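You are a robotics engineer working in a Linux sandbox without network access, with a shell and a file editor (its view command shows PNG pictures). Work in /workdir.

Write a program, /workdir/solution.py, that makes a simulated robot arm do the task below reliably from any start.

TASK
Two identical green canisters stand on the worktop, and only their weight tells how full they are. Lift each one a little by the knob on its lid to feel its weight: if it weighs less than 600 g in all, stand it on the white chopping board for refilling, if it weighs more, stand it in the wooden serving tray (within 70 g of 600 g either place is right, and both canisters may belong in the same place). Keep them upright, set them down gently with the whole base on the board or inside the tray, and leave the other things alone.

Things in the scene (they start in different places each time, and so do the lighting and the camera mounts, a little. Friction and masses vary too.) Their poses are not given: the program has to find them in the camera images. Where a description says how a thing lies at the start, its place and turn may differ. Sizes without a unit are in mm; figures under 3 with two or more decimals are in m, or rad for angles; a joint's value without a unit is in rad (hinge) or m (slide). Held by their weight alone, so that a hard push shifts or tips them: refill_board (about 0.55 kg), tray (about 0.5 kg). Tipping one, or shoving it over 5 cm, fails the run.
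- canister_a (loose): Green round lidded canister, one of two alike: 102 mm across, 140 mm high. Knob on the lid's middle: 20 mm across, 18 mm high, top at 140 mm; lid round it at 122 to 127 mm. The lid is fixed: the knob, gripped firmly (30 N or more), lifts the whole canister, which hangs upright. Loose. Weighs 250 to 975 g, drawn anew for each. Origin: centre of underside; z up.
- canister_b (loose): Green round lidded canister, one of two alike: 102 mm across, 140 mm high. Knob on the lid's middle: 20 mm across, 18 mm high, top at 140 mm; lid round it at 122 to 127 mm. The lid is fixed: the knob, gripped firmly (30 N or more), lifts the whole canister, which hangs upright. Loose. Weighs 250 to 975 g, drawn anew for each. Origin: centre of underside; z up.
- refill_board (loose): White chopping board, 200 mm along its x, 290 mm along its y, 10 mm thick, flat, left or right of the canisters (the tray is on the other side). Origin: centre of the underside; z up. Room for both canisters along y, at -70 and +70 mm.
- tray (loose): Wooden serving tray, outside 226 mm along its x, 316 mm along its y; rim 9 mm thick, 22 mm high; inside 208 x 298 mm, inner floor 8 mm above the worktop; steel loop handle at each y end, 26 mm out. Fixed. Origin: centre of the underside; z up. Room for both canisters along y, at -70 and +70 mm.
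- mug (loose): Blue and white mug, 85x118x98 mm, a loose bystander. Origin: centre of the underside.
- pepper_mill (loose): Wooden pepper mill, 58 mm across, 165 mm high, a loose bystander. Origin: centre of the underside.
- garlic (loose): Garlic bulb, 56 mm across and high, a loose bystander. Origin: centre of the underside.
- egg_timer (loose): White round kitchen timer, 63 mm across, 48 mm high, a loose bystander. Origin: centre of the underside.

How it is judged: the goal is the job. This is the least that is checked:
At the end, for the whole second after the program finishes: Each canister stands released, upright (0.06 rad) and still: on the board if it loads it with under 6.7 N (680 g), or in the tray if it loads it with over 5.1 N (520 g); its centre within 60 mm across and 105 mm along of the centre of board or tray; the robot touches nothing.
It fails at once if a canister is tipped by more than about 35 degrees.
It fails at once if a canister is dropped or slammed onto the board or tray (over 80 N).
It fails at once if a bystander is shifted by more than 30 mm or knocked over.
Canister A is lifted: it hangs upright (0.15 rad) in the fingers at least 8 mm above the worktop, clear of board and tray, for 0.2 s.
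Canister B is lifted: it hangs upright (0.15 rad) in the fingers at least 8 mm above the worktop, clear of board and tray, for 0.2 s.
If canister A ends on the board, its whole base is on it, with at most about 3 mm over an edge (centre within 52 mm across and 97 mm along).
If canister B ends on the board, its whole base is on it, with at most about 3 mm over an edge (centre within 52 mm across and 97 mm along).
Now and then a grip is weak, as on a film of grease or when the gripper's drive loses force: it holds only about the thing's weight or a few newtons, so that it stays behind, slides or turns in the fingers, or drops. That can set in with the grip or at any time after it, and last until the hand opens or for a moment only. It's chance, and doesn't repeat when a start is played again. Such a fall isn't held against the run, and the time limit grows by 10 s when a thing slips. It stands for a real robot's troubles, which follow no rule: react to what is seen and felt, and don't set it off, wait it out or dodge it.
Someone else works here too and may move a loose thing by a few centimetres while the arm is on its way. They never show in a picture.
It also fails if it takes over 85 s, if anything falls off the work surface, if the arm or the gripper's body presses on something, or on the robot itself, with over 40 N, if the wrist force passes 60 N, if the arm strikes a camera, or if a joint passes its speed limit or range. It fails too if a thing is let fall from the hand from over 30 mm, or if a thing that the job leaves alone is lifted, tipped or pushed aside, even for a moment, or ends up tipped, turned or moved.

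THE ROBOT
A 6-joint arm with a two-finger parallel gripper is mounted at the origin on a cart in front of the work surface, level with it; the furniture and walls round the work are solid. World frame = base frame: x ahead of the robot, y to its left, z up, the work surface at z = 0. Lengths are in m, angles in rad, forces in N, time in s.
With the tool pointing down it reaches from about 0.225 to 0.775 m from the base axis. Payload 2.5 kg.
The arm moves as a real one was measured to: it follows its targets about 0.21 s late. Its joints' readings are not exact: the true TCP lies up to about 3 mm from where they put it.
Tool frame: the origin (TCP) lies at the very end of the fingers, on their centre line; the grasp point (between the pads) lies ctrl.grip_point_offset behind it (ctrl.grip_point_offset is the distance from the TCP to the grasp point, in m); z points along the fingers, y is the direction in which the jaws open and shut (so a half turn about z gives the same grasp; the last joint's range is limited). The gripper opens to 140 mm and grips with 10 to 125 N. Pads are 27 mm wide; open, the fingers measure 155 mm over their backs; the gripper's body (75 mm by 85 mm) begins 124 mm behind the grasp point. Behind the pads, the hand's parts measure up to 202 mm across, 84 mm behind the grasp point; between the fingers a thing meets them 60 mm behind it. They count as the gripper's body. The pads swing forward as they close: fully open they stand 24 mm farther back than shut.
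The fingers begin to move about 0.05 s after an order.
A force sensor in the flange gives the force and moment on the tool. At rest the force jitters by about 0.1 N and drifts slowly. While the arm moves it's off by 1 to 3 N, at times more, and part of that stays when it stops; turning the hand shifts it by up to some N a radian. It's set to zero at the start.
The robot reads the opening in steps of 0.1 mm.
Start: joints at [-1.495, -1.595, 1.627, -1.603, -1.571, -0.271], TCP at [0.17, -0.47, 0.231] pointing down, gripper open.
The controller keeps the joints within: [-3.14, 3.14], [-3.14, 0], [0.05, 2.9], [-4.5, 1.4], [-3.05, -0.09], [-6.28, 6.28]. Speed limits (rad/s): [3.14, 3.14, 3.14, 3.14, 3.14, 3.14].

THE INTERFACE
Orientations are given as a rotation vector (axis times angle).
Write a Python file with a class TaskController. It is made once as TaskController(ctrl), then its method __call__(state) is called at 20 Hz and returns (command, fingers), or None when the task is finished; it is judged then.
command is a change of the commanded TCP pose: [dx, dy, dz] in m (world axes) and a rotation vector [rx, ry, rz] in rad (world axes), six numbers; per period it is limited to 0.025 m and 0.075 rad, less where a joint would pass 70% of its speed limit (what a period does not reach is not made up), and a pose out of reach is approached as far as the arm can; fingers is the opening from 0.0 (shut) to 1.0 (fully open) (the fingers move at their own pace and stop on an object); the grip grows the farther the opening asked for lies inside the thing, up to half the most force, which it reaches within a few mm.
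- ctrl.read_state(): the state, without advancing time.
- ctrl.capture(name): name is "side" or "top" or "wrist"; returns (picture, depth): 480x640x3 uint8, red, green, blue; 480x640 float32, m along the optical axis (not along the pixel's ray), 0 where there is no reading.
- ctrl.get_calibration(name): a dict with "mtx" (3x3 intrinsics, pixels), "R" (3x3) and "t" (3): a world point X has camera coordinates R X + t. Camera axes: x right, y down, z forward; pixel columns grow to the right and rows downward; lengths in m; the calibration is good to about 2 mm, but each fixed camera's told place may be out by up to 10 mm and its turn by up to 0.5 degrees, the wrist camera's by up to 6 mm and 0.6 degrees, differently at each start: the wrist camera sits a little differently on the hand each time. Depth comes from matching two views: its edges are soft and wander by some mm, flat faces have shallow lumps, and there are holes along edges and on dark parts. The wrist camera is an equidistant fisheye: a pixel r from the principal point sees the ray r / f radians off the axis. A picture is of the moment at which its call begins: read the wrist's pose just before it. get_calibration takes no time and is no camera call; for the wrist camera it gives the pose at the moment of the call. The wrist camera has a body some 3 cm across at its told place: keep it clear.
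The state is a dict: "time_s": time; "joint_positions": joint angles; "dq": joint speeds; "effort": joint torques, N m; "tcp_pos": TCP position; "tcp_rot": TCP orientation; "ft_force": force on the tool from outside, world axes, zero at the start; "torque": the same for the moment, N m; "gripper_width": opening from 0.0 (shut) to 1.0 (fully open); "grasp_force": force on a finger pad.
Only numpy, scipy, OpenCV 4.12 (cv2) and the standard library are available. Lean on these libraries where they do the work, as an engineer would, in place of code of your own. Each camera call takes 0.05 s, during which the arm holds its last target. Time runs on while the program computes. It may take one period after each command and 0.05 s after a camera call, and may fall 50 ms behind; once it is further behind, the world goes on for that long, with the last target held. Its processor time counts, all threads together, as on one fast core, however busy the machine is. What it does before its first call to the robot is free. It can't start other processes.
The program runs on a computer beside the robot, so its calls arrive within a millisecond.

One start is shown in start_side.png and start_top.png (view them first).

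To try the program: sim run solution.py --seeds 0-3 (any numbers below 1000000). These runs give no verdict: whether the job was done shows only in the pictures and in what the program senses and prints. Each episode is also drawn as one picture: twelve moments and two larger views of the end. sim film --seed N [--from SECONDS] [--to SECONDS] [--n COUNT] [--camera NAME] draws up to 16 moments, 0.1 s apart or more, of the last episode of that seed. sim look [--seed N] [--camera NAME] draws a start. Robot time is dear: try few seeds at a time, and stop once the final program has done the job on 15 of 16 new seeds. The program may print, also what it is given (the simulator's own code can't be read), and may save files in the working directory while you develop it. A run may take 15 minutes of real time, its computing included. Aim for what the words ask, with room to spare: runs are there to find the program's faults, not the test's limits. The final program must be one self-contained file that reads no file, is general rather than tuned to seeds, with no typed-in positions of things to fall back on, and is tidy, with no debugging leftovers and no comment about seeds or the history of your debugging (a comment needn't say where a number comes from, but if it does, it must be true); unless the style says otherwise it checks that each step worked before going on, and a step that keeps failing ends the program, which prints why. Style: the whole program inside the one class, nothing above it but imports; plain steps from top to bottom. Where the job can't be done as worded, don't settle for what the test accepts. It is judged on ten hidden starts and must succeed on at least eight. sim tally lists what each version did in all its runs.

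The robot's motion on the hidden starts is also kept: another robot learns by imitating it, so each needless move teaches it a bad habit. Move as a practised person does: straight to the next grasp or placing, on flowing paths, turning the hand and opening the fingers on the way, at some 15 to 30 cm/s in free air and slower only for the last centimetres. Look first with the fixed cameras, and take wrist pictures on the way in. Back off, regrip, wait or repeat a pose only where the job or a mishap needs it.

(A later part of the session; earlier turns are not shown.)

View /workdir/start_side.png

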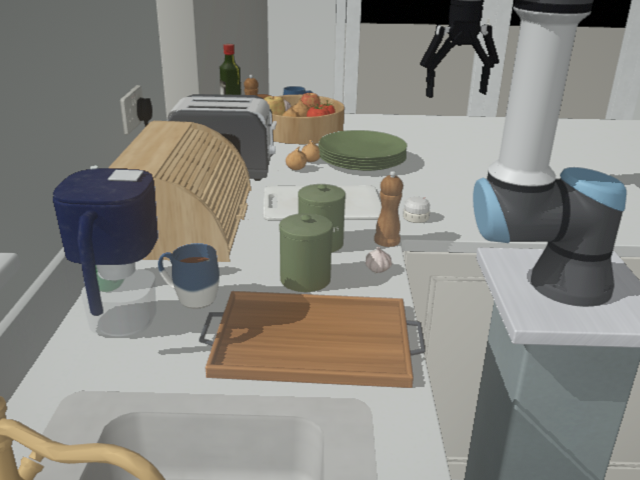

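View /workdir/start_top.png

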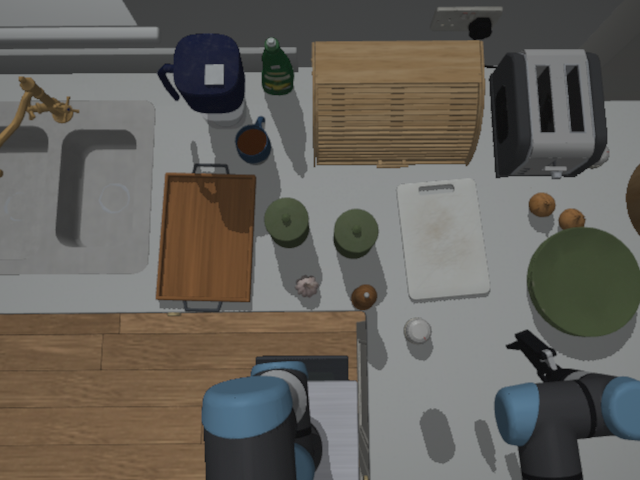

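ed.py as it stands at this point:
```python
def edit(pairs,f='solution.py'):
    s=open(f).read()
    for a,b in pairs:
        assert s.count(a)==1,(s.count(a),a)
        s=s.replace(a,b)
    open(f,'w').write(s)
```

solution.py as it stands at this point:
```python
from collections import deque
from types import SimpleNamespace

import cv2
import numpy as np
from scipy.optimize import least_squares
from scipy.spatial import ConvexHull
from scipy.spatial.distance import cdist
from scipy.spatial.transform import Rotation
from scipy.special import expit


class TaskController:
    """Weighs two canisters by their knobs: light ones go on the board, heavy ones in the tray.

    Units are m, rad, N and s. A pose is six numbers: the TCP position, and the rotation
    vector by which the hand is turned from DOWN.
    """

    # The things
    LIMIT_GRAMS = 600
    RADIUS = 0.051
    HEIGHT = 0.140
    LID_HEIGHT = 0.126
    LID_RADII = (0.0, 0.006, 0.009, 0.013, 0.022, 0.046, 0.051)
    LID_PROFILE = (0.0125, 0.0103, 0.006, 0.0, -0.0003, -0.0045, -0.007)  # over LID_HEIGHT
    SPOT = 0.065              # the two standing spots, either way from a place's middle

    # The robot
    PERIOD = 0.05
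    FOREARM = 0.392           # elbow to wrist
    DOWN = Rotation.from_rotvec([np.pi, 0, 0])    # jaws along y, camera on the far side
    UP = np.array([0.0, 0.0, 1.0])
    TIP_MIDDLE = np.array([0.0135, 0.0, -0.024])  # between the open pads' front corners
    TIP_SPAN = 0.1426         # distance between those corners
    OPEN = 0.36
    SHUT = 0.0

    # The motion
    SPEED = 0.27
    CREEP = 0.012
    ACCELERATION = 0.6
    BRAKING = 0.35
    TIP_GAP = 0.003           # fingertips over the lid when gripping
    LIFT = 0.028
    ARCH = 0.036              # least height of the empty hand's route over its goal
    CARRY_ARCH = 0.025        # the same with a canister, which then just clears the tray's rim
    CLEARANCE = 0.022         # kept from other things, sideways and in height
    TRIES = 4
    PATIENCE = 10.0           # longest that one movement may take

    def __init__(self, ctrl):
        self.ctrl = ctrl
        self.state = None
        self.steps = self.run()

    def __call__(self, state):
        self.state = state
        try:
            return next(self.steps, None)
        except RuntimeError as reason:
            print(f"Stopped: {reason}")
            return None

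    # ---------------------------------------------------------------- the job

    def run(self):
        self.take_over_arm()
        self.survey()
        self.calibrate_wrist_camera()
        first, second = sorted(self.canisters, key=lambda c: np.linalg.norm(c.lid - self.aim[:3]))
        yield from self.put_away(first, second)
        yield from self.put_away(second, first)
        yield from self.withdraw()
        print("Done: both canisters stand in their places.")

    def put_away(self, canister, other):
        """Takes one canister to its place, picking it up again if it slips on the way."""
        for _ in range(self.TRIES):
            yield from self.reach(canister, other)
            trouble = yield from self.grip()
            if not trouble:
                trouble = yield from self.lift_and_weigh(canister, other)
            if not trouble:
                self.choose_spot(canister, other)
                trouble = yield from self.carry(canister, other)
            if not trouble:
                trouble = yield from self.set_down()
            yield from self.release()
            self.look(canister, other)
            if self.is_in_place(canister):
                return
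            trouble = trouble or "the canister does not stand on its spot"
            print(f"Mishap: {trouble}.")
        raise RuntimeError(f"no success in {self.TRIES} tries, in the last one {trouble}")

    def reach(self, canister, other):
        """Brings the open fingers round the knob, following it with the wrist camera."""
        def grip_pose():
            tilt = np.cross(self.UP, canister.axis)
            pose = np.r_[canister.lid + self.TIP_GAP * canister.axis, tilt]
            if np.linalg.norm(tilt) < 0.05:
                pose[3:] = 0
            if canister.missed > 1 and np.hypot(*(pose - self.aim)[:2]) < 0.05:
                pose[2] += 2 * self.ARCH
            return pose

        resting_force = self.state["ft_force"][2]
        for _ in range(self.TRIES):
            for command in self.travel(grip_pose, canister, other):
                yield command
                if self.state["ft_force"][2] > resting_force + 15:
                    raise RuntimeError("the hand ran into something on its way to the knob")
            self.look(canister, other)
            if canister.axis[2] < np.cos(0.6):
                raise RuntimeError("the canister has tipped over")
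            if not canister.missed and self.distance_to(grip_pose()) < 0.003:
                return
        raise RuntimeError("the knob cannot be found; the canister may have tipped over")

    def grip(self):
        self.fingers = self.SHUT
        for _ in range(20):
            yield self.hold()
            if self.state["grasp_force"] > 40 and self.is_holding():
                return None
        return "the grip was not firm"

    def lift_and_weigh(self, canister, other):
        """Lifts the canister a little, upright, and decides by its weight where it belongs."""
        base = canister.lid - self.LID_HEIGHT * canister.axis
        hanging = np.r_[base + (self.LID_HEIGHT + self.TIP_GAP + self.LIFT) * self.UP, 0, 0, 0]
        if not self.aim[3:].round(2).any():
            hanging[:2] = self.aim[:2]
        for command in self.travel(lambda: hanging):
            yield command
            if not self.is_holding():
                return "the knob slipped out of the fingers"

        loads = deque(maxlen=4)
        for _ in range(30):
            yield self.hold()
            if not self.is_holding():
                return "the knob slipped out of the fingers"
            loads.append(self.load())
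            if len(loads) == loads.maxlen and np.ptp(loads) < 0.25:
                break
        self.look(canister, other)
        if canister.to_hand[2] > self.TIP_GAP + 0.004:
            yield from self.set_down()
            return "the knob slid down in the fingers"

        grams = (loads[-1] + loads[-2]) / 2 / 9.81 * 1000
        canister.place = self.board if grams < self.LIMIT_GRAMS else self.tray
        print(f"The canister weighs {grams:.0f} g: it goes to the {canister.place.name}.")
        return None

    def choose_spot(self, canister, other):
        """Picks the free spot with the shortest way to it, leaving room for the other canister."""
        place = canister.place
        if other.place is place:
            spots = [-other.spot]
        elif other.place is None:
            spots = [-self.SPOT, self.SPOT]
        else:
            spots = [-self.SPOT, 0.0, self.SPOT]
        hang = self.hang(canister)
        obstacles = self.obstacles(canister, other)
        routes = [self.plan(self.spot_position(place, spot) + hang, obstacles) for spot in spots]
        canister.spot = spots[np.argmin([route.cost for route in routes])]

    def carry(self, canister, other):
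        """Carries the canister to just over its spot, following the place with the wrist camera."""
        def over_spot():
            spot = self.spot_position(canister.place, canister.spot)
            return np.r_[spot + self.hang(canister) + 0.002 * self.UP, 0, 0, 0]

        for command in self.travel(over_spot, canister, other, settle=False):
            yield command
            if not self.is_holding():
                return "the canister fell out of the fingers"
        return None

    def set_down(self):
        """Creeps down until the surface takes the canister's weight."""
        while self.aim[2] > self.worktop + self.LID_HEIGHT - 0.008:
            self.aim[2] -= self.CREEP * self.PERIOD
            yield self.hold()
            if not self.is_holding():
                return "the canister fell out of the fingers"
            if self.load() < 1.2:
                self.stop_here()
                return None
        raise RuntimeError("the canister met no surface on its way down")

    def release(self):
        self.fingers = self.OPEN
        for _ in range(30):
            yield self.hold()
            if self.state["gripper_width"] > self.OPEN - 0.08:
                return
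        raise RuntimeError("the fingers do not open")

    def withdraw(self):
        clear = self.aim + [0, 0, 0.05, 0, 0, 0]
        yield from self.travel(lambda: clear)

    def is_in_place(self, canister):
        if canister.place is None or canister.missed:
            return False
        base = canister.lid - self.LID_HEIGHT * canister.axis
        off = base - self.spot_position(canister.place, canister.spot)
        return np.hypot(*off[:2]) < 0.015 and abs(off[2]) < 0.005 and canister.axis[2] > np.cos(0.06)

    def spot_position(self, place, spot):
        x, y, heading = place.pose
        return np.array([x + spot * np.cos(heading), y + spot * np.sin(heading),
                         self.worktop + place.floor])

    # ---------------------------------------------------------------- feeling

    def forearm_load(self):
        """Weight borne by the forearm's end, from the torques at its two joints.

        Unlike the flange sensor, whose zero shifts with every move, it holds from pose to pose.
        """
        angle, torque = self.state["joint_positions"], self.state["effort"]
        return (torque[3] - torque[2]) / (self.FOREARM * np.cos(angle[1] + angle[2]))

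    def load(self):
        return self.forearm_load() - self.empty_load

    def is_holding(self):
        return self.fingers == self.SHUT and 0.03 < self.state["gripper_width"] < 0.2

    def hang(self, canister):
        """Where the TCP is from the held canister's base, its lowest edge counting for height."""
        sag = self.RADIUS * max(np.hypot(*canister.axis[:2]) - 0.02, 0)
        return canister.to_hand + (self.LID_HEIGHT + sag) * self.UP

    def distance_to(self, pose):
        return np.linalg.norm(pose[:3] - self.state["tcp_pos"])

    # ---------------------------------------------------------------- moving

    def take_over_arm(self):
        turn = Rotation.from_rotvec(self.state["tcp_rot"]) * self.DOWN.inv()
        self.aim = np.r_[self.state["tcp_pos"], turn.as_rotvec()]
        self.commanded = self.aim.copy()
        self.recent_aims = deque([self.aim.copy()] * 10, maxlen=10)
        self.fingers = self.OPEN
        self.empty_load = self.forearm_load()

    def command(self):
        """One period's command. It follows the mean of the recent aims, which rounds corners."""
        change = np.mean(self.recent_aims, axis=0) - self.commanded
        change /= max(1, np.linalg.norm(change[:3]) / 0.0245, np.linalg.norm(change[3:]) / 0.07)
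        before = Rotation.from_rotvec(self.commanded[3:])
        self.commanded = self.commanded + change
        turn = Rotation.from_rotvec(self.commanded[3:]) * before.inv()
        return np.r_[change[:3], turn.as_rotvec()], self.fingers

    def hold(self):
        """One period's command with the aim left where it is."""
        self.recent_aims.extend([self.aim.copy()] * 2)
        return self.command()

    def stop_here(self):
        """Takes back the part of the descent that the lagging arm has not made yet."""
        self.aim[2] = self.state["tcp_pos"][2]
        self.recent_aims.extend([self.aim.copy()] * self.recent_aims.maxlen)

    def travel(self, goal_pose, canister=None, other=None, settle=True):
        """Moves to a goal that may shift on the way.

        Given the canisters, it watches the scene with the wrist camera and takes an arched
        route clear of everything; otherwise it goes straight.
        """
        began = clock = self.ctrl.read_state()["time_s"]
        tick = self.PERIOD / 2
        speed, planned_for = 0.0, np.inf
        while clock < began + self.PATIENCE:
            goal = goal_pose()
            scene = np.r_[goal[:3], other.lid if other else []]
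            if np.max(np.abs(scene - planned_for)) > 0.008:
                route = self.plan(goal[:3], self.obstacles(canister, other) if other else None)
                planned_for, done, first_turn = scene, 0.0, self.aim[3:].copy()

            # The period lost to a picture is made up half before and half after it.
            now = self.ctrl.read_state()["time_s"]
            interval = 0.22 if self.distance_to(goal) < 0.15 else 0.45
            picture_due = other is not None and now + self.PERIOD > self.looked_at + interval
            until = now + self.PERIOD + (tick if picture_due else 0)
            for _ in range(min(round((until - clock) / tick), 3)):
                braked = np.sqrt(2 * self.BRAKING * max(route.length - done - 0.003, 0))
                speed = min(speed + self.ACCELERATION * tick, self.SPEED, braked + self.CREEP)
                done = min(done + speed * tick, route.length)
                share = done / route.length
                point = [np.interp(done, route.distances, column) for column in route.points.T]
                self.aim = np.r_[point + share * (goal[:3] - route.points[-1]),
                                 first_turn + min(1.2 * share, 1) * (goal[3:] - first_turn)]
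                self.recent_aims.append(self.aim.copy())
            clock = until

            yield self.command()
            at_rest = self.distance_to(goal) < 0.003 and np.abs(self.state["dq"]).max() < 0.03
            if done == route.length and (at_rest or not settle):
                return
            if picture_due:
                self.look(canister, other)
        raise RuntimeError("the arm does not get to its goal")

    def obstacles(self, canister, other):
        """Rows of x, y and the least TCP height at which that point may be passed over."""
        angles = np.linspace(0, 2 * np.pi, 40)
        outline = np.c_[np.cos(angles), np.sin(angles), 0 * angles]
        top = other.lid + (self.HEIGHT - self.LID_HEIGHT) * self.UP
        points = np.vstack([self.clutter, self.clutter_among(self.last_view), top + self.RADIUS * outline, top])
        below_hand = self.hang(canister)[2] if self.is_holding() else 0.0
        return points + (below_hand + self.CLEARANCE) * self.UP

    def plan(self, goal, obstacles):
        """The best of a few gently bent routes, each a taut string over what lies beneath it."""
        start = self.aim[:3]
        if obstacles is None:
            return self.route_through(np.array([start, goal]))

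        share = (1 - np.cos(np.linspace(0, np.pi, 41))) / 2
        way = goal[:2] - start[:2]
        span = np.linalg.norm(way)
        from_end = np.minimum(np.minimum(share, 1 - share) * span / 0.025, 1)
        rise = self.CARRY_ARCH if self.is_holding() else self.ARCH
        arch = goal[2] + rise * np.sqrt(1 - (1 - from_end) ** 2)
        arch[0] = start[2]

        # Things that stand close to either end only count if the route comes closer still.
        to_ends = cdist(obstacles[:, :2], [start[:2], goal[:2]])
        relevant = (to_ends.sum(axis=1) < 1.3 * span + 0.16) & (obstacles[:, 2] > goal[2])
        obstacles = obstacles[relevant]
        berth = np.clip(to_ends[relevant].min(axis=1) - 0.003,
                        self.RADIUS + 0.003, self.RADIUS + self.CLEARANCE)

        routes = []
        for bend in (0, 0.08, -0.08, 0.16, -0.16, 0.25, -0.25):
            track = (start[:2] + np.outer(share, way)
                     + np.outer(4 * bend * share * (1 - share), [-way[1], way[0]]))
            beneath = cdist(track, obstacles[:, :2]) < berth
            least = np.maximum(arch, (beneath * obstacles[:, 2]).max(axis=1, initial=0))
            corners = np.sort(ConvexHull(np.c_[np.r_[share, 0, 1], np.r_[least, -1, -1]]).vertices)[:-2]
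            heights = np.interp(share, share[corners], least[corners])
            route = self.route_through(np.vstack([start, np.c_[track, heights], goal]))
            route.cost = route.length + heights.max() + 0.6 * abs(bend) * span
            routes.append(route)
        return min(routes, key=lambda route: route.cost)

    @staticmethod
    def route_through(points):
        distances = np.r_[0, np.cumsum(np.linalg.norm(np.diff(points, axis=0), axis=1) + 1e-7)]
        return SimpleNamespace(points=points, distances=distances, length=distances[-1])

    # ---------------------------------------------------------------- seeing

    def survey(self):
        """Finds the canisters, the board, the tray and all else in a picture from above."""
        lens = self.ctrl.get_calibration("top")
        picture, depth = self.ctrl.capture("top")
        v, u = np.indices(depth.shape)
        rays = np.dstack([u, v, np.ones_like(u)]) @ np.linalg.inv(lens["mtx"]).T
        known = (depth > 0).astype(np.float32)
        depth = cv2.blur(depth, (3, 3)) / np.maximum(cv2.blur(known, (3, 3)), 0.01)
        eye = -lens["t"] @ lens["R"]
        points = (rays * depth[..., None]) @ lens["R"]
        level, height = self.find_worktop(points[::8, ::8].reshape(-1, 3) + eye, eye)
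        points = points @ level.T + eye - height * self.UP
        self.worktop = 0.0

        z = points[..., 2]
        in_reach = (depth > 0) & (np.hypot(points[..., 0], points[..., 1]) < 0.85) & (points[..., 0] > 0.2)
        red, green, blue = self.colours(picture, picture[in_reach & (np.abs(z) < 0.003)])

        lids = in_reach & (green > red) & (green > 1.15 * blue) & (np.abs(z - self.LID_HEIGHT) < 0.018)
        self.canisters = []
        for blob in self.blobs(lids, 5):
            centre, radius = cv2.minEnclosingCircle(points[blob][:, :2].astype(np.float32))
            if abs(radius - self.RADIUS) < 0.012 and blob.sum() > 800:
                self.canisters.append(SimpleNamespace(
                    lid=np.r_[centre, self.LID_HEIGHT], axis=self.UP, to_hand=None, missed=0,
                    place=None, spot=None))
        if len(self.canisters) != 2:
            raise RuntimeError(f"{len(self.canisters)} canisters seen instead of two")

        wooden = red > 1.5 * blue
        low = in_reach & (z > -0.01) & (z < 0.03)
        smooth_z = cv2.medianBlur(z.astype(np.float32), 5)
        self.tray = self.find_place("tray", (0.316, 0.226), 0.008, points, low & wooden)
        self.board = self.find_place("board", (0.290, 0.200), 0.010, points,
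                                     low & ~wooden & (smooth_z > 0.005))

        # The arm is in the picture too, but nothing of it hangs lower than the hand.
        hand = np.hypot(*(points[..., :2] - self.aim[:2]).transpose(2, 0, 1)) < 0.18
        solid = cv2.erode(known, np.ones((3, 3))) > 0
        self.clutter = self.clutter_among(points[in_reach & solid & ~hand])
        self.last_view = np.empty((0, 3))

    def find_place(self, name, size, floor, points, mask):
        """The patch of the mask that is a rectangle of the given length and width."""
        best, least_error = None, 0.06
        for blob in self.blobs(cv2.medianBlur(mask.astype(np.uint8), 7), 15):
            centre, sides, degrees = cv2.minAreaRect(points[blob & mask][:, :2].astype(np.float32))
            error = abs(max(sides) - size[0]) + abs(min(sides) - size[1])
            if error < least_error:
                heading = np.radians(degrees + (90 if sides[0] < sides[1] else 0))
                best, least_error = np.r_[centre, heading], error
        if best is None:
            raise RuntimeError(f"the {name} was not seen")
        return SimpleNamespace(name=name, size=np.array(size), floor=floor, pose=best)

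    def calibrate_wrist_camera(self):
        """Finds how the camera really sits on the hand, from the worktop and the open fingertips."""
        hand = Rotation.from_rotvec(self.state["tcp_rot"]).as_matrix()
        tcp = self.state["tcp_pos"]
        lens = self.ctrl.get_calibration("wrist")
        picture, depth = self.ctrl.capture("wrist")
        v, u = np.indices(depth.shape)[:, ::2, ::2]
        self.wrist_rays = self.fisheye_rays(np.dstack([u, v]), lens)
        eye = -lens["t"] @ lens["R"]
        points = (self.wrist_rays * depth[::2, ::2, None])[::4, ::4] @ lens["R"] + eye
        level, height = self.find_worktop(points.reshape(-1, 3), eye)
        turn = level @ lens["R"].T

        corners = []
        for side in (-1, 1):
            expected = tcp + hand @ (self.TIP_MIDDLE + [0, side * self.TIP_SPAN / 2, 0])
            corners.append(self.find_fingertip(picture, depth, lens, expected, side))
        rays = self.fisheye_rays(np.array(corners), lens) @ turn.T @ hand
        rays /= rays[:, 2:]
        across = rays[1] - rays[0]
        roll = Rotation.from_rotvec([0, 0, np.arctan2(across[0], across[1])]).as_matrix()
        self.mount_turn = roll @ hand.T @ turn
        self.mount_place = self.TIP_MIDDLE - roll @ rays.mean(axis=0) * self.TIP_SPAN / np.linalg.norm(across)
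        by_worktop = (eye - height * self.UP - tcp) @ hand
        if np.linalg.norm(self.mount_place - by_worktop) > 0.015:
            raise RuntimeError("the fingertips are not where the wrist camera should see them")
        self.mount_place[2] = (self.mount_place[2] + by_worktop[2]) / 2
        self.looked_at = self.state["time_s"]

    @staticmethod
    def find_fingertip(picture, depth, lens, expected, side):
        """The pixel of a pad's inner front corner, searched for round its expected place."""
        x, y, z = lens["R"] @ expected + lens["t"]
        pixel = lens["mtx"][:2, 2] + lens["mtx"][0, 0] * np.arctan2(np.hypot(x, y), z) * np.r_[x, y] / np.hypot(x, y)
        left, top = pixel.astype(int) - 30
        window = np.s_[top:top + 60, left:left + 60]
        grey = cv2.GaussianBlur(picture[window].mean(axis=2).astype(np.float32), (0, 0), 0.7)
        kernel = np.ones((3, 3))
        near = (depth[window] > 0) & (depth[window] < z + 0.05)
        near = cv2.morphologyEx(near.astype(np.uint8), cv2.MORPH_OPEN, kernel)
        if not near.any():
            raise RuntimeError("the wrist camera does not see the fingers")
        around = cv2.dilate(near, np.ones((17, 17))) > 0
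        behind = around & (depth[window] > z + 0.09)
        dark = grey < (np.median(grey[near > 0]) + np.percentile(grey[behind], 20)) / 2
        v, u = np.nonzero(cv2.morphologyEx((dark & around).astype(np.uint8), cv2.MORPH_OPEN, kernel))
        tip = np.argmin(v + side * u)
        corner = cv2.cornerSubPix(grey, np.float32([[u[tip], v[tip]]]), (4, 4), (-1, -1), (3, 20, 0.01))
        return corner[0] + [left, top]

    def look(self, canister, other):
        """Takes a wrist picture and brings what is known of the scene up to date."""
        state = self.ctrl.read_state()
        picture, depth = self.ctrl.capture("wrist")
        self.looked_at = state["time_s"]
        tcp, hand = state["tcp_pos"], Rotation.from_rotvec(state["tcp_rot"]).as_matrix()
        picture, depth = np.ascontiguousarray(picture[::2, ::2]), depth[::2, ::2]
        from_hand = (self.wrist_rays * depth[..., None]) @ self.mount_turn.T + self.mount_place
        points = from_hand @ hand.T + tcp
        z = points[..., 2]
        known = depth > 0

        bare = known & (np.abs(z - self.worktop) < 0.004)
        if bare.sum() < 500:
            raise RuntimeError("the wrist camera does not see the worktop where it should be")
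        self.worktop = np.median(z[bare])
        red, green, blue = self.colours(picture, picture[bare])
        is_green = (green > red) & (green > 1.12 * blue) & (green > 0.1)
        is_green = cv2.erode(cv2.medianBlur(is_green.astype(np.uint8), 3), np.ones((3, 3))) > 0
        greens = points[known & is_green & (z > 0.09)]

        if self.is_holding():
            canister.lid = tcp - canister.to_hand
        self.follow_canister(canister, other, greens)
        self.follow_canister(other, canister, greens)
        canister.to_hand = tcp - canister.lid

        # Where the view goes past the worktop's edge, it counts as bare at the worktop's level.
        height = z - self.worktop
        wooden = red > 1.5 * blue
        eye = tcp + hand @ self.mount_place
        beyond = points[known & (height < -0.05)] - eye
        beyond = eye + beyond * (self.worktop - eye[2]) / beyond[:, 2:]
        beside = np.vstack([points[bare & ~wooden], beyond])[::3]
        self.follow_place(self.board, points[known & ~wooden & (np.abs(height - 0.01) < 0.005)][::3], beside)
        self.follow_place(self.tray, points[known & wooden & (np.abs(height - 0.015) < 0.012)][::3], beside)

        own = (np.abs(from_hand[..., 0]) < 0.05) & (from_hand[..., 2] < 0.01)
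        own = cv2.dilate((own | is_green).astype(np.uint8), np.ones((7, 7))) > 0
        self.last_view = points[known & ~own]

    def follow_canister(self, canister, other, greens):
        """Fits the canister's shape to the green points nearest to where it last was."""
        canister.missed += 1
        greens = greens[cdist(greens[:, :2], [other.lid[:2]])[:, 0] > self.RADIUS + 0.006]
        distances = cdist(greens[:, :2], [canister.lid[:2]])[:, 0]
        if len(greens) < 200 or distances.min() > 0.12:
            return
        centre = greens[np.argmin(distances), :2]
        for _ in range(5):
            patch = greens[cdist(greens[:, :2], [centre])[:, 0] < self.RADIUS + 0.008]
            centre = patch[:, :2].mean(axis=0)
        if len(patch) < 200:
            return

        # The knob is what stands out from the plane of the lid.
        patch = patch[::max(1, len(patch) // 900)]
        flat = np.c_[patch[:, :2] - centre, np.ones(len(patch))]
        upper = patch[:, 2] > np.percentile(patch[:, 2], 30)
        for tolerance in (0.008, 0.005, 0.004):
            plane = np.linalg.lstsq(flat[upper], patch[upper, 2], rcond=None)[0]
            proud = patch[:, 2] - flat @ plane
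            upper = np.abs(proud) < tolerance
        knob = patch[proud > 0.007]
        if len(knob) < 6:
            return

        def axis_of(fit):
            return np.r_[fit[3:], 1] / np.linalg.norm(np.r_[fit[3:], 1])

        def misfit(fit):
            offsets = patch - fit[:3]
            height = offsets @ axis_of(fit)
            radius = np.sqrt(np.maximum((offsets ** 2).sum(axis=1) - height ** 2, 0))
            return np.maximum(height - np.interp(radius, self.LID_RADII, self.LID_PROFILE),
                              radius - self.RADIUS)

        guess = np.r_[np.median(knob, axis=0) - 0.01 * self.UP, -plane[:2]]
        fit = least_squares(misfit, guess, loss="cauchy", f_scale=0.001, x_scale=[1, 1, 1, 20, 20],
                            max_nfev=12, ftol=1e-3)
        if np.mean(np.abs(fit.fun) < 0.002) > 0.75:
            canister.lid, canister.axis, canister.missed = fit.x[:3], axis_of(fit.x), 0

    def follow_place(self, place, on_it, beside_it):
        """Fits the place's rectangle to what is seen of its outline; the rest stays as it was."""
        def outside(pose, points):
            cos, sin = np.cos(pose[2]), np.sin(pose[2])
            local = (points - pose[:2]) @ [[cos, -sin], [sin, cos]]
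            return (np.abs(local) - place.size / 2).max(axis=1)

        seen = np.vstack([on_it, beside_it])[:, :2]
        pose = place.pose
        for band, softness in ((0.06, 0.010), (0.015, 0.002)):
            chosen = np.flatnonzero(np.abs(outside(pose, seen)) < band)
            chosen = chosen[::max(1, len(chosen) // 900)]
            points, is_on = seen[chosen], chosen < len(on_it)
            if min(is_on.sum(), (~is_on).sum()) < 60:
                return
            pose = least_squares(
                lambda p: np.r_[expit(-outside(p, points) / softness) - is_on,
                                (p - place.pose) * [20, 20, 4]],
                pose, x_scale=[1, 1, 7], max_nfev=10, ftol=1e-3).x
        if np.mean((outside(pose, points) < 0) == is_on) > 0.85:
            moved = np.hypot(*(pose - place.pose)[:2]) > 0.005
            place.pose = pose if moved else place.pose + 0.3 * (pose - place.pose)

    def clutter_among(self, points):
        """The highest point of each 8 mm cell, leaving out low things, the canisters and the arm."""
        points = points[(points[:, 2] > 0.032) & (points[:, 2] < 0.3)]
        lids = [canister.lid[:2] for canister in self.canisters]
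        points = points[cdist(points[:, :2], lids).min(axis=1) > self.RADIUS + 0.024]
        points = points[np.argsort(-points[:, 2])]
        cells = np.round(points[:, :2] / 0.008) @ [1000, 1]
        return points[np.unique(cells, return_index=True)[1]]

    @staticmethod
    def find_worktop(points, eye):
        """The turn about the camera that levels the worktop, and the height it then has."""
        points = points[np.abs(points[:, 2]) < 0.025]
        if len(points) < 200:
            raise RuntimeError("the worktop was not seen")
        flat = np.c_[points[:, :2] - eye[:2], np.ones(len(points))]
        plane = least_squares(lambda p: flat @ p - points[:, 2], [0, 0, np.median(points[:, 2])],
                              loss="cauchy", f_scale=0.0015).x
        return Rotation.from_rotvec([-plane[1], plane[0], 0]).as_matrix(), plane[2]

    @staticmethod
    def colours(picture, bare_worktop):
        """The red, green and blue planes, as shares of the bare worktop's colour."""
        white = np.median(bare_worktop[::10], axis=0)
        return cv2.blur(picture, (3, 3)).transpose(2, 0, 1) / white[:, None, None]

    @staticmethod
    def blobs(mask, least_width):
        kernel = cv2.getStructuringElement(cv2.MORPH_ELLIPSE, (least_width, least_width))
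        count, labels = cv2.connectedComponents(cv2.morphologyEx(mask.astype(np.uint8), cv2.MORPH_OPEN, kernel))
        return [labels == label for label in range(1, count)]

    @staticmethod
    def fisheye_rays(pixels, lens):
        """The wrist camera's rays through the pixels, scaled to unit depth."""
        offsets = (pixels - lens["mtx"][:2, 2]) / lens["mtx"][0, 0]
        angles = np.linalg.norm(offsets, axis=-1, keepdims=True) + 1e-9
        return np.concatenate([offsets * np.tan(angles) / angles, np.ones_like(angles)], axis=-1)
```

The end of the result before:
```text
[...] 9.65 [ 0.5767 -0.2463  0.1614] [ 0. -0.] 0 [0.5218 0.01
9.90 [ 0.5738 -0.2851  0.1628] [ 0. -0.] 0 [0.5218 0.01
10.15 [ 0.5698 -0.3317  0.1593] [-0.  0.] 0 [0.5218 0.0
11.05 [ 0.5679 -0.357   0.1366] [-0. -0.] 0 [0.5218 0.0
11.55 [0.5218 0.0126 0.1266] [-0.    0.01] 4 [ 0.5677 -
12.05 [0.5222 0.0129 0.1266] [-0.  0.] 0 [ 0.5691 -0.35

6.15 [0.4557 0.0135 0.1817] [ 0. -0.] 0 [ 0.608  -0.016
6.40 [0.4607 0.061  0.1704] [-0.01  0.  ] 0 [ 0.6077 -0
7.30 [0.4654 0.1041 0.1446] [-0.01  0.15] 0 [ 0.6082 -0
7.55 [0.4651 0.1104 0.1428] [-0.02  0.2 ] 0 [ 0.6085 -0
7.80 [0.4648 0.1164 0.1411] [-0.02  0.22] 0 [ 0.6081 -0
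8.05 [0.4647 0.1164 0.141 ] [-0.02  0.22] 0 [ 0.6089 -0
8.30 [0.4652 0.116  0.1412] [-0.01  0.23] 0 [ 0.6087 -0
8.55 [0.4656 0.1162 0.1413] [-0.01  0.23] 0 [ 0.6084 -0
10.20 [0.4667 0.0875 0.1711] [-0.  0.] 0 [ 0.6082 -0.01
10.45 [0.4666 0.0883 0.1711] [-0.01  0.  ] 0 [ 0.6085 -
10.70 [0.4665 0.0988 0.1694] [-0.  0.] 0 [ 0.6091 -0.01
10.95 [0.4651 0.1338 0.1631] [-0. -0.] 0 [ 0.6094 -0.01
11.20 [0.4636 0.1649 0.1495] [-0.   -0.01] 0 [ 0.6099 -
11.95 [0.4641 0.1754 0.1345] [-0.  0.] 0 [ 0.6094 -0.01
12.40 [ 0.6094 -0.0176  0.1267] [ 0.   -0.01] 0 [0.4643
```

```bash
cd /workdir; sim film --seed 7 --from 6.2 --to 8.4 --n 8 --camera wrist; sim film --seed 14 --from 7 --to 12 --n 12 --camera side; ls -t pics | head -2
```

```text
picture: /workdir/pics/part_0_7.png
picture: /workdir/pics/part_1_14.png
part_1_14.png
part_0_7.png
```

View /workdir/pics/part_0_7.png

View /workdir/pics/part_1_14.png

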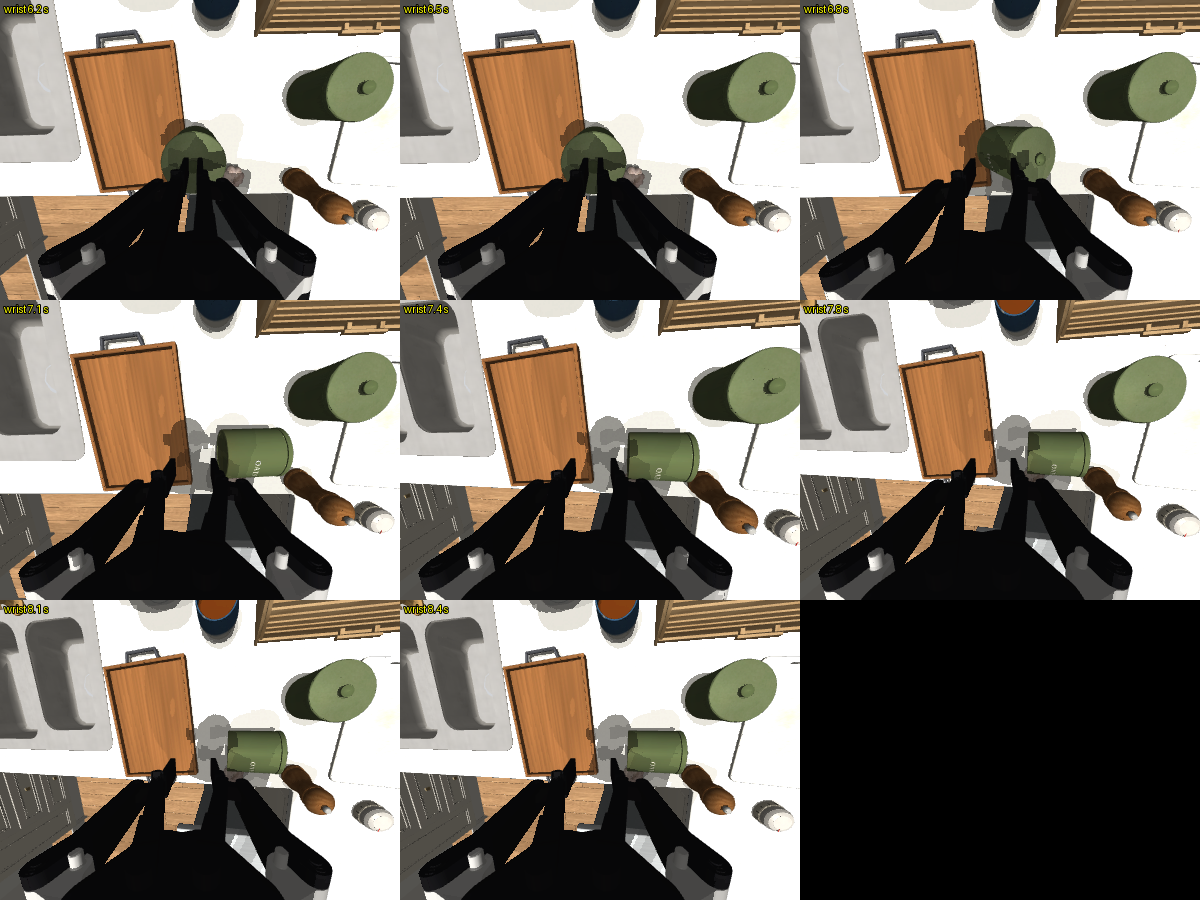

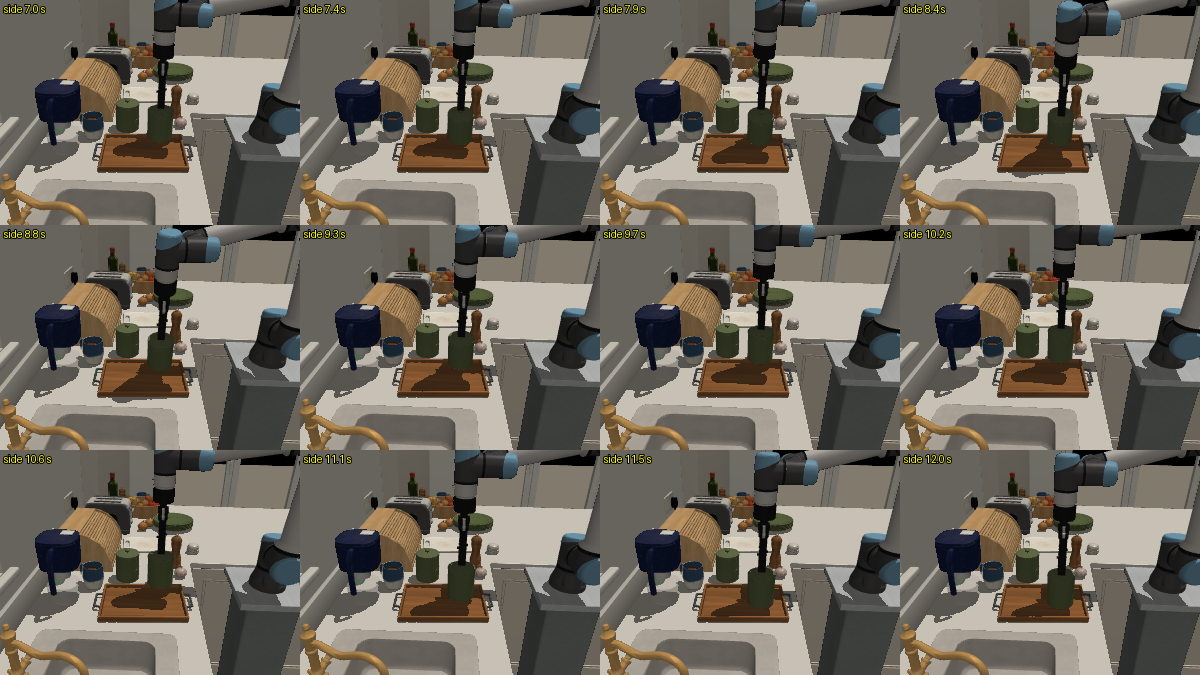

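```bash
cd /workdir; rm -f data/i*.pkl data/r*.pkl; python3 - <<'E'
from ed import edit
s=open('solution.py').read()
a=s.index("    def lift_and_weigh(");b=s.index("    def carry(")
s=s[:a]+'''    def lift(self, canister):
        """Lifts the canister a little, and brings it upright if it was leaning."""
        hanging = np.r_[self.aim[:3] + self.LIFT * self.UP, 0, 0, 0]
        if np.linalg.norm(self.aim[3:]) > 0.01:
            hanging[:3] += self.LID_HEIGHT * (self.UP - canister.axis)
        for command in self.travel(lambda: hanging):
            yield command
            if not self.is_holding():
                return "the knob slipped out of the fingers"
        return None

    def weigh(self, canister, other):
        """Reads the hanging canister's weight, and decides by it where the canister belongs."""
        loads = deque(maxlen=4)
        for _ in range(40):
            yield self.hold()
            if not self.is_holding():
                return "the knob slipped out of the fingers"
            loads.append(self.load())
            steady = len(loads) == loads.maxlen and np.ptp(loads) < 0.25
            if steady:
                break

        self.look(canister, other)
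        if canister.to_hand[2] > self.TIP_GAP + 0.0035 or self.state["grasp_force"] < 30:
            yield from self.set_down()
            return "the grip was giving way"
        if not steady:
            yield from self.set_down()
            return "the weight could not be read"

        grams = (loads[-1] + loads[-2]) / 2 / 9.81 * 1000
        canister.place = self.board if grams < self.LIMIT_GRAMS else self.tray
        print(f"The canister weighs {grams:.0f} g: it goes to the {canister.place.name}.")
        return None

    def choose_spot(self, canister, other):
        """Picks the free spot with the shortest way to it, leaving room for the other canister."""
        place = canister.place
        if other.place is place:
            x, y, heading = place.pose
            taken = (other.lid[:2] - [x, y]) @ [np.cos(heading), np.sin(heading)]
            spots = [np.clip(taken - np.copysign(2 * self.SPOT, taken), -0.085, 0.085)]
        elif other.place is None:
            spots = [-self.SPOT, self.SPOT]
        else:
            spots = [-self.SPOT, 0.0, self.SPOT]
        hang, obstacles = self.hang(canister), self.obstacles(canister, other)
        costs = [self.plan(self.spot_position(place, spot) + hang, obstacles).cost for spot in spots]
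        canister.spot = spots[np.argmin(costs)]

'''+s[b:]
a=s.index("    def look(");b=s.index("    def follow_canister(")
s=s[:a]+'''    def look(self, canister, other):
        """Takes a wrist picture and brings what is known of the scene up to date."""
        state = self.ctrl.read_state()
        picture, depth = self.ctrl.capture("wrist")
        self.looked_at = state["time_s"]
        tcp, hand = state["tcp_pos"], Rotation.from_rotvec(state["tcp_rot"]).as_matrix()
        picture, depth = np.ascontiguousarray(picture[::2, ::2]), depth[::2, ::2]
        from_hand = (self.wrist_rays * depth[..., None]) @ self.mount_turn.T + self.mount_place
        points = from_hand @ hand.T + tcp
        known = depth > 0

        # The worktop gives the height and the colour that the rest is judged by.
        bare = known & (np.abs(points[..., 2] - self.worktop) < 0.004)
        if bare.sum() < 500:
            raise RuntimeError("the wrist camera does not see the worktop where it should be")
        self.worktop = np.median(points[bare, 2])
        height = points[..., 2] - self.worktop
        green, wooden = self.colour_masks(picture, bare)

        # The canisters
        green = cv2.erode(cv2.medianBlur(green.astype(np.uint8), 3), np.ones((3, 3))) > 0
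        tops = points[known & green & (height > 0.09)]
        if self.is_holding():
            canister.lid = tcp - canister.to_hand
        self.follow_canister(canister, other, tops)
        self.follow_canister(other, canister, tops)
        canister.to_hand = tcp - canister.lid

        # The places. Where the view goes past the worktop's edge, it counts as bare worktop.
        eye = tcp + hand @ self.mount_place
        beyond = points[known & (height < -0.05)] - eye
        beyond = eye + beyond * (self.worktop - eye[2]) / beyond[:, 2:]
        beside = np.vstack([points[bare & ~wooden], beyond])[::3]
        on_board = known & ~wooden & (np.abs(height - self.board.floor) < 0.005)
        on_tray = known & wooden & (height > 0.003) & (height < 0.027)
        self.follow_place(self.board, points[on_board][::3], beside)
        self.follow_place(self.tray, points[on_tray][::3], beside)

        # Everything else, apart from the hand
        own = (np.abs(from_hand[..., 0]) < 0.05) & (from_hand[..., 2] < 0.01)
        own = cv2.dilate((own | green).astype(np.uint8), np.ones((7, 7))) > 0
        self.last_view = points[known & ~own]

'''+s[b:]
open('solution.py','w').write(s)
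edit([
("""                trouble = yield from self.lift_and_weigh(canister, other)
""","""                trouble = yield from self.lift(canister)
            if not trouble:
                trouble = yield from self.weigh(canister, other)
"""),
("""        self.survey()
        self.calibrate_wrist_camera()
""","""        self.with_retries(self.survey)
        self.with_retries(self.calibrate_wrist_camera)
"""),
('''    def put_away(''','''    def with_retries(self, step):
        for _ in range(self.TRIES - 1):
            try:
                return step()
            except RuntimeError as reason:
                print(f"Looking again: {reason}.")
        return step()

    def put_away('''),
("""        for _ in range(20):
            yield self.hold()""","""        for _ in range(12):
            yield self.hold()"""),
("self.distance_to(goal) < 0.003 and np.abs","self.distance_to(goal) < 0.002 and np.abs"),
('''    def colours(picture, bare_worktop):
        """The red, green and blue planes, as shares of the bare worktop's colour."""
        white = np.median(bare_worktop[::10], axis=0)
        return cv2.blur(picture, (3, 3)).transpose(2, 0, 1) / white[:, None, None]
''','''    def colour_masks(picture, bare):
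        """The green and the wood-coloured pixels, taking the bare worktop for white."""
        white = np.median(picture[bare][::10], axis=0)
        red, green, blue = np.moveaxis(cv2.blur(picture, (3, 3)) / white, 2, 0)
        return (green > red) & (green > 1.12 * blue) & (green > 0.1), red > 1.5 * blue
'''),
("red, green, blue = self.colours(picture, picture[in_reach & (np.abs(z) < 0.003)])","green, wooden = self.colour_masks(picture, in_reach & (np.abs(z) < 0.003))"),
("in_reach & (green > red) & (green > 1.15 * blue) & (np.abs","in_reach & green & (np.abs"),
("        wooden = red > 1.5 * blue\n        low =","        low ="),
("(depth > 0) & (np.hypot(points[..., 0], points[..., 1]) < 0.85) & (points[..., 0] > 0.2)","(depth > 0) & (np.linalg.norm(points[..., :2], axis=2) < 0.85) & (points[..., 0] > 0.2)"),
("""        # The arm is in the picture too, but nothing of it hangs lower than the hand.
        hand = np.hypot(*(points[..., :2] - self.aim[:2]).transpose(2, 0, 1)) < 0.18
""","""        hand = np.linalg.norm(points[..., :2] - self.aim[:2], axis=2) < 0.18
"""),
("""        pixel = lens["mtx"][:2, 2] + lens["mtx"][0, 0] * np.arctan2(np.hypot(x, y), z) * np.r_[x, y] / np.hypot(x, y)
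""","""        aside = np.hypot(x, y)
        pixel = lens["mtx"][:2, 2] + lens["mtx"][0, 0] * np.arctan2(aside, z) * np.r_[x, y] / aside
"""),
("""        self.mount_place = self.TIP_MIDDLE - roll @ rays.mean(axis=0) * self.TIP_SPAN / np.linalg.norm(across)
""","""        distance = self.TIP_SPAN / np.linalg.norm(across)
        self.mount_place = self.TIP_MIDDLE - distance * roll @ rays.mean(axis=0)
"""),
("""            corners = np.sort(ConvexHull(np.c_[np.r_[share, 0, 1], np.r_[least, -1, -1]]).vertices)[:-2]
""","""            hull = ConvexHull(np.vstack([np.c_[share, least], [[0, -1], [1, -1]]]))
            corners = np.sort(hull.vertices)[:-2]
"""),
("""        points = np.vstack([self.clutter, self.clutter_among(self.last_view), top + self.RADIUS * outline, top])
""","""        points = np.vstack([self.clutter, self.clutter_among(self.last_view),
                            top, top + self.RADIUS * outline])
"""),
("""        count, labels = cv2.connectedComponents(cv2.morphologyEx(mask.astype(np.uint8), cv2.MORPH_OPEN, kernel))
""","""        opened = cv2.morphologyEx(mask.astype(np.uint8), cv2.MORPH_OPEN, kernel)
        count, labels = cv2.connectedComponents(opened)
"""),
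("""            if canister.missed > 1 and""","""            # While the knob is out of sight the hand keeps above it, where the view is wider.
            if canister.missed > 1 and"""),
])
E
awk 'length>108' solution.py; sed -n 1,135p solution.py; OMP_NUM_THREADS=1 python3 off.py | tail -5
cat solution.py - > dev.py <<'E'

_B=TaskController
class TaskController(_B):
    def run(s):
        s.take_over_arm(); s.with_retries(s.survey); s.with_retries(s.calibrate_wrist_camera)
        print([c.lid[:2].round(3).tolist() for c in s.canisters], s.board.pose.round(2), s.tray.pose.round(2), s.mount_place.round(4))
        return
        yield
E
sim run dev.py --seeds 20-39 | grep -v -e peaks -e printed -e drawn -e ': ran'
```

```text
from collections import deque
from types import SimpleNamespace

import cv2
import numpy as np
from scipy.optimize import least_squares
from scipy.spatial import ConvexHull
from scipy.spatial.distance import cdist
from scipy.spatial.transform import Rotation
from scipy.special import expit


class TaskController:
    """Weighs two canisters by their knobs: light ones go on the board, heavy ones in the tray.

    Units are m, rad, N and s. A pose is six numbers: the TCP position, and the rotation
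    vector by which the hand is turned from DOWN.
    """

    # The things
    LIMIT_GRAMS = 600
    RADIUS = 0.051
    HEIGHT = 0.140
    LID_HEIGHT = 0.126
    LID_RADII = (0.0, 0.006, 0.009, 0.013, 0.022, 0.046, 0.051)
    LID_PROFILE = (0.0125, 0.0103, 0.006, 0.0, -0.0003, -0.0045, -0.007)  # over LID_HEIGHT
    SPOT = 0.065              # the two standing spots, either way from a place's middle

    # The robot
    PERIOD = 0.05
    FOREARM = 0.392           # elbow to wrist
    DOWN = Rotation.from_rotvec([np.pi, 0, 0])    # jaws along y, camera on the far side
    UP = np.array([0.0, 0.0, 1.0])
    TIP_MIDDLE = np.array([0.0135, 0.0, -0.024])  # between the open pads' front corners
    TIP_SPAN = 0.1426         # distance between those corners
    OPEN = 0.36
    SHUT = 0.0

    # The motion
    SPEED = 0.27
    CREEP = 0.012
    ACCELERATION = 0.6
    BRAKING = 0.35
    TIP_GAP = 0.003           # fingertips over the lid when gripping
    LIFT = 0.028
    ARCH = 0.036              # least height of the empty hand's route over its goal
    CARRY_ARCH = 0.025        # the same with a canister, which then just clears the tray's rim
    CLEARANCE = 0.022         # kept from other things, sideways and in height
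    TRIES = 4
    PATIENCE = 10.0           # longest that one movement may take

    def __init__(self, ctrl):
        self.ctrl = ctrl
        self.state = None
        self.steps = self.run()

    def __call__(self, state):
        self.state = state
        try:
            return next(self.steps, None)
        except RuntimeError as reason:
            print(f"Stopped: {reason}")
            return None

    # ---------------------------------------------------------------- the job

    def run(self):
        self.take_over_arm()
        self.with_retries(self.survey)
        self.with_retries(self.calibrate_wrist_camera)
        first, second = sorted(self.canisters, key=lambda c: np.linalg.norm(c.lid - self.aim[:3]))
        yield from self.put_away(first, second)
        yield from self.put_away(second, first)
        yield from self.withdraw()
        print("Done: both canisters stand in their places.")

    def with_retries(self, step):
        for _ in range(self.TRIES - 1):
            try:
                return step()
            except RuntimeError as reason:
                print(f"Looking again: {reason}.")
        return step()

    def put_away(self, canister, other):
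        """Takes one canister to its place, picking it up again if it slips on the way."""
        for _ in range(self.TRIES):
            yield from self.reach(canister, other)
            trouble = yield from self.grip()
            if not trouble:
                trouble = yield from self.lift(canister)
            if not trouble:
                trouble = yield from self.weigh(canister, other)
            if not trouble:
                self.choose_spot(canister, other)
                trouble = yield from self.carry(canister, other)
            if not trouble:
                trouble = yield from self.set_down()
            yield from self.release()
            self.look(canister, other)
            if self.is_in_place(canister):
                return
            trouble = trouble or "the canister does not stand on its spot"
            print(f"Mishap: {trouble}.")
        raise RuntimeError(f"no success in {self.TRIES} tries, in the last one {trouble}")

    def reach(self, canister, other):
        """Brings the open fingers round the knob, following it with the wrist camera."""
        def grip_pose():
            tilt = np.cross(self.UP, canister.axis)
            pose = np.r_[canister.lid + self.TIP_GAP * canister.axis, tilt]
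            if np.linalg.norm(tilt) < 0.05:
                pose[3:] = 0
            # While the knob is out of sight the hand keeps above it, where the view is wider.
            if canister.missed > 1 and np.hypot(*(pose - self.aim)[:2]) < 0.05:
                pose[2] += 2 * self.ARCH
            return pose

        resting_force = self.state["ft_force"][2]
        for _ in range(self.TRIES):
            for command in self.travel(grip_pose, canister, other):
                yield command
                if self.state["ft_force"][2] > resting_force + 15:
                    raise RuntimeError("the hand ran into something on its way to the knob")
            self.look(canister, other)
            if canister.axis[2] < np.cos(0.6):
                raise RuntimeError("the canister has tipped over")
            if not canister.missed and self.distance_to(grip_pose()) < 0.003:
                return
        raise RuntimeError("the knob cannot be found; the canister may have tipped over")

    def grip(self):
        self.fingers = self.SHUT
        for _ in range(12):
            yield self.hold()
t 0.05 0.01 [array([ 0.5719, -0.0831]), array([ 0.4748, -0.1765])] [ 0.5334 -0.3935  0.0468] [0.5271 0.165  3.0779] [ 0.0809  0.008  -0.2266] 1723
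0.02 [ 0.4682 -0.1716  0.1263] [0.0016 0.0017] 0 [ 0.5719 -0.0831  0.126 ] [0. 0.] 1 [ 0.5279 -0.387   0.0518] [0.5271 0.165  3.0779] 0.0003 154
0.028 [ 0.4719 -0.1744  0.1265] [-0.0046  0.0006] 0 [ 0.5695 -0.081   0.1265] [0.0041 0.0052] 0 [ 0.5322 -0.3903  0.045 ] [0.5214 0.1636 3.0899] 0.0002 359
0.025 [ 0.4884 -0.1833  0.1264] [-0.0055 -0.0015] 0 [ 0.5691 -0.081   0.1264] [0.0025 0.0036] 0 [ 0.5322 -0.3903  0.0464] [0.5212 0.1636 3.0895] 0.0002 249
0.026 [ 0.488  -0.1832  0.1264] [-0.0052 -0.0035] 0 [ 0.5689 -0.0808  0.1264] [0.002  0.0083] 0 [ 0.5322 -0.3902  0.0483] [0.5211 0.1636 3.0893] 0.0002 263
    [[0.597, -0.1], [0.466, -0.154]] [ 0.51 -0.4   0.01] [0.5  0.18 0.13] [ 0.0755  0.0079 -0.2241]
    [[0.574, -0.194], [0.534, -0.063]] [ 0.49 -0.39  3.05] [0.5 0.2 0.1] [ 0.0747  0.0093 -0.2236]
    [[0.549, -0.175], [0.532, -0.038]] [ 0.49 -0.37  0.02] [0.49 0.18 0.08] [ 0.0792  0.0084 -0.2274]
    [[0.601, -0.031], [0.59, -0.187]] [ 0.5  -0.4   0.06] [0.49 0.19 0.03] [ 0.0776  0.0082 -0.2216]
    [[0.569, -0.077], [0.474, -0.176]] [ 0.51 -0.38  0.01] [0.5  0.19 3.04] [ 0.0722  0.0128 -0.2277]
    [[0.594, -0.082], [0.461, -0.136]] [ 0.48 -0.34  0.14] [0.49 0.23 0.03] [ 0.0797  0.0117 -0.2243]
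    [[0.558, -0.233], [0.506, -0.058]] [ 0.48 -0.41  3.07] [0.52 0.16 0.08] [ 0.0809  0.0086 -0.2251]
    [[0.568, -0.022], [0.504, -0.144]] [ 0.53 -0.38  3.09] [0.53 0.19 3.08] [ 0.0767  0.0061 -0.2273]
    [[0.562, -0.041], [0.468, -0.151]] [ 0.52 -0.38  0.04] [0.49 0.2  0.09] [ 0.0747  0.0115 -0.228 ]
    [[0.599, -0.106], [0.493, -0.177]] [ 0.52 -0.38  0.03] [0.5  0.17 0.02] [ 0.0802  0.0082 -0.223 ]
    [[0.556, -0.199], [0.546, 0.001]] [ 0.5  -0.39  0.06] [0.52 0.2  0.03] [ 0.0809  0.0075 -0.2276]
    [[0.524, -0.012], [0.465, -0.126]] [ 0.49 -0.35  0.03] [0.51 0.23 3.02] [ 0.0733  0.0048 -0.2254]
    [[0.567, -0.101], [0.466, -0.003]] [ 0.51 -0.37  3.09] [0.49 0.2  0.04] [ 0.0756  0.0079 -0.2233]
    [[0.553, -0.142], [0.552, 0.001]] [ 0.5  -0.35  3.09] [0.5  0.23 0.01] [ 0.0714  0.0073 -0.2258]
    [[0.591, -0.165], [0.506, -0.067]] [0.52 0.16 3.14] [ 0.49 -0.38  3.08] [ 0.0798  0.0122 -0.2249]
    [[0.577, -0.018], [0.544, -0.192]] [ 0.49 -0.4   0.09] [0.5  0.19 0.1 ] [ 0.0801  0.0069 -0.2295]
    [[0.529, -0.031], [0.476, -0.189]] [ 0.47 -0.37  3.09] [0.5  0.23 0.02] [ 0.0768  0.0059 -0.229 ]
    [[0.573, -0.144], [0.473, -0.06]] [ 0.51 -0.39  0.05] [0.52 0.2  3.03] [ 0.0787  0.0108 -0.2289]
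    [[0.562, -0.154], [0.537, -0.022]] [ 0.5  -0.4   3.12] [0.53 0.19 0.07] [ 0.0789  0.0068 -0.2244]
    [[0.555, -0.081], [0.514, 0.042]] [ 0.52 -0.33  3.09] [0.51 0.24 3.07] [ 0.0735  0.006  -0.2245]
20 run
```

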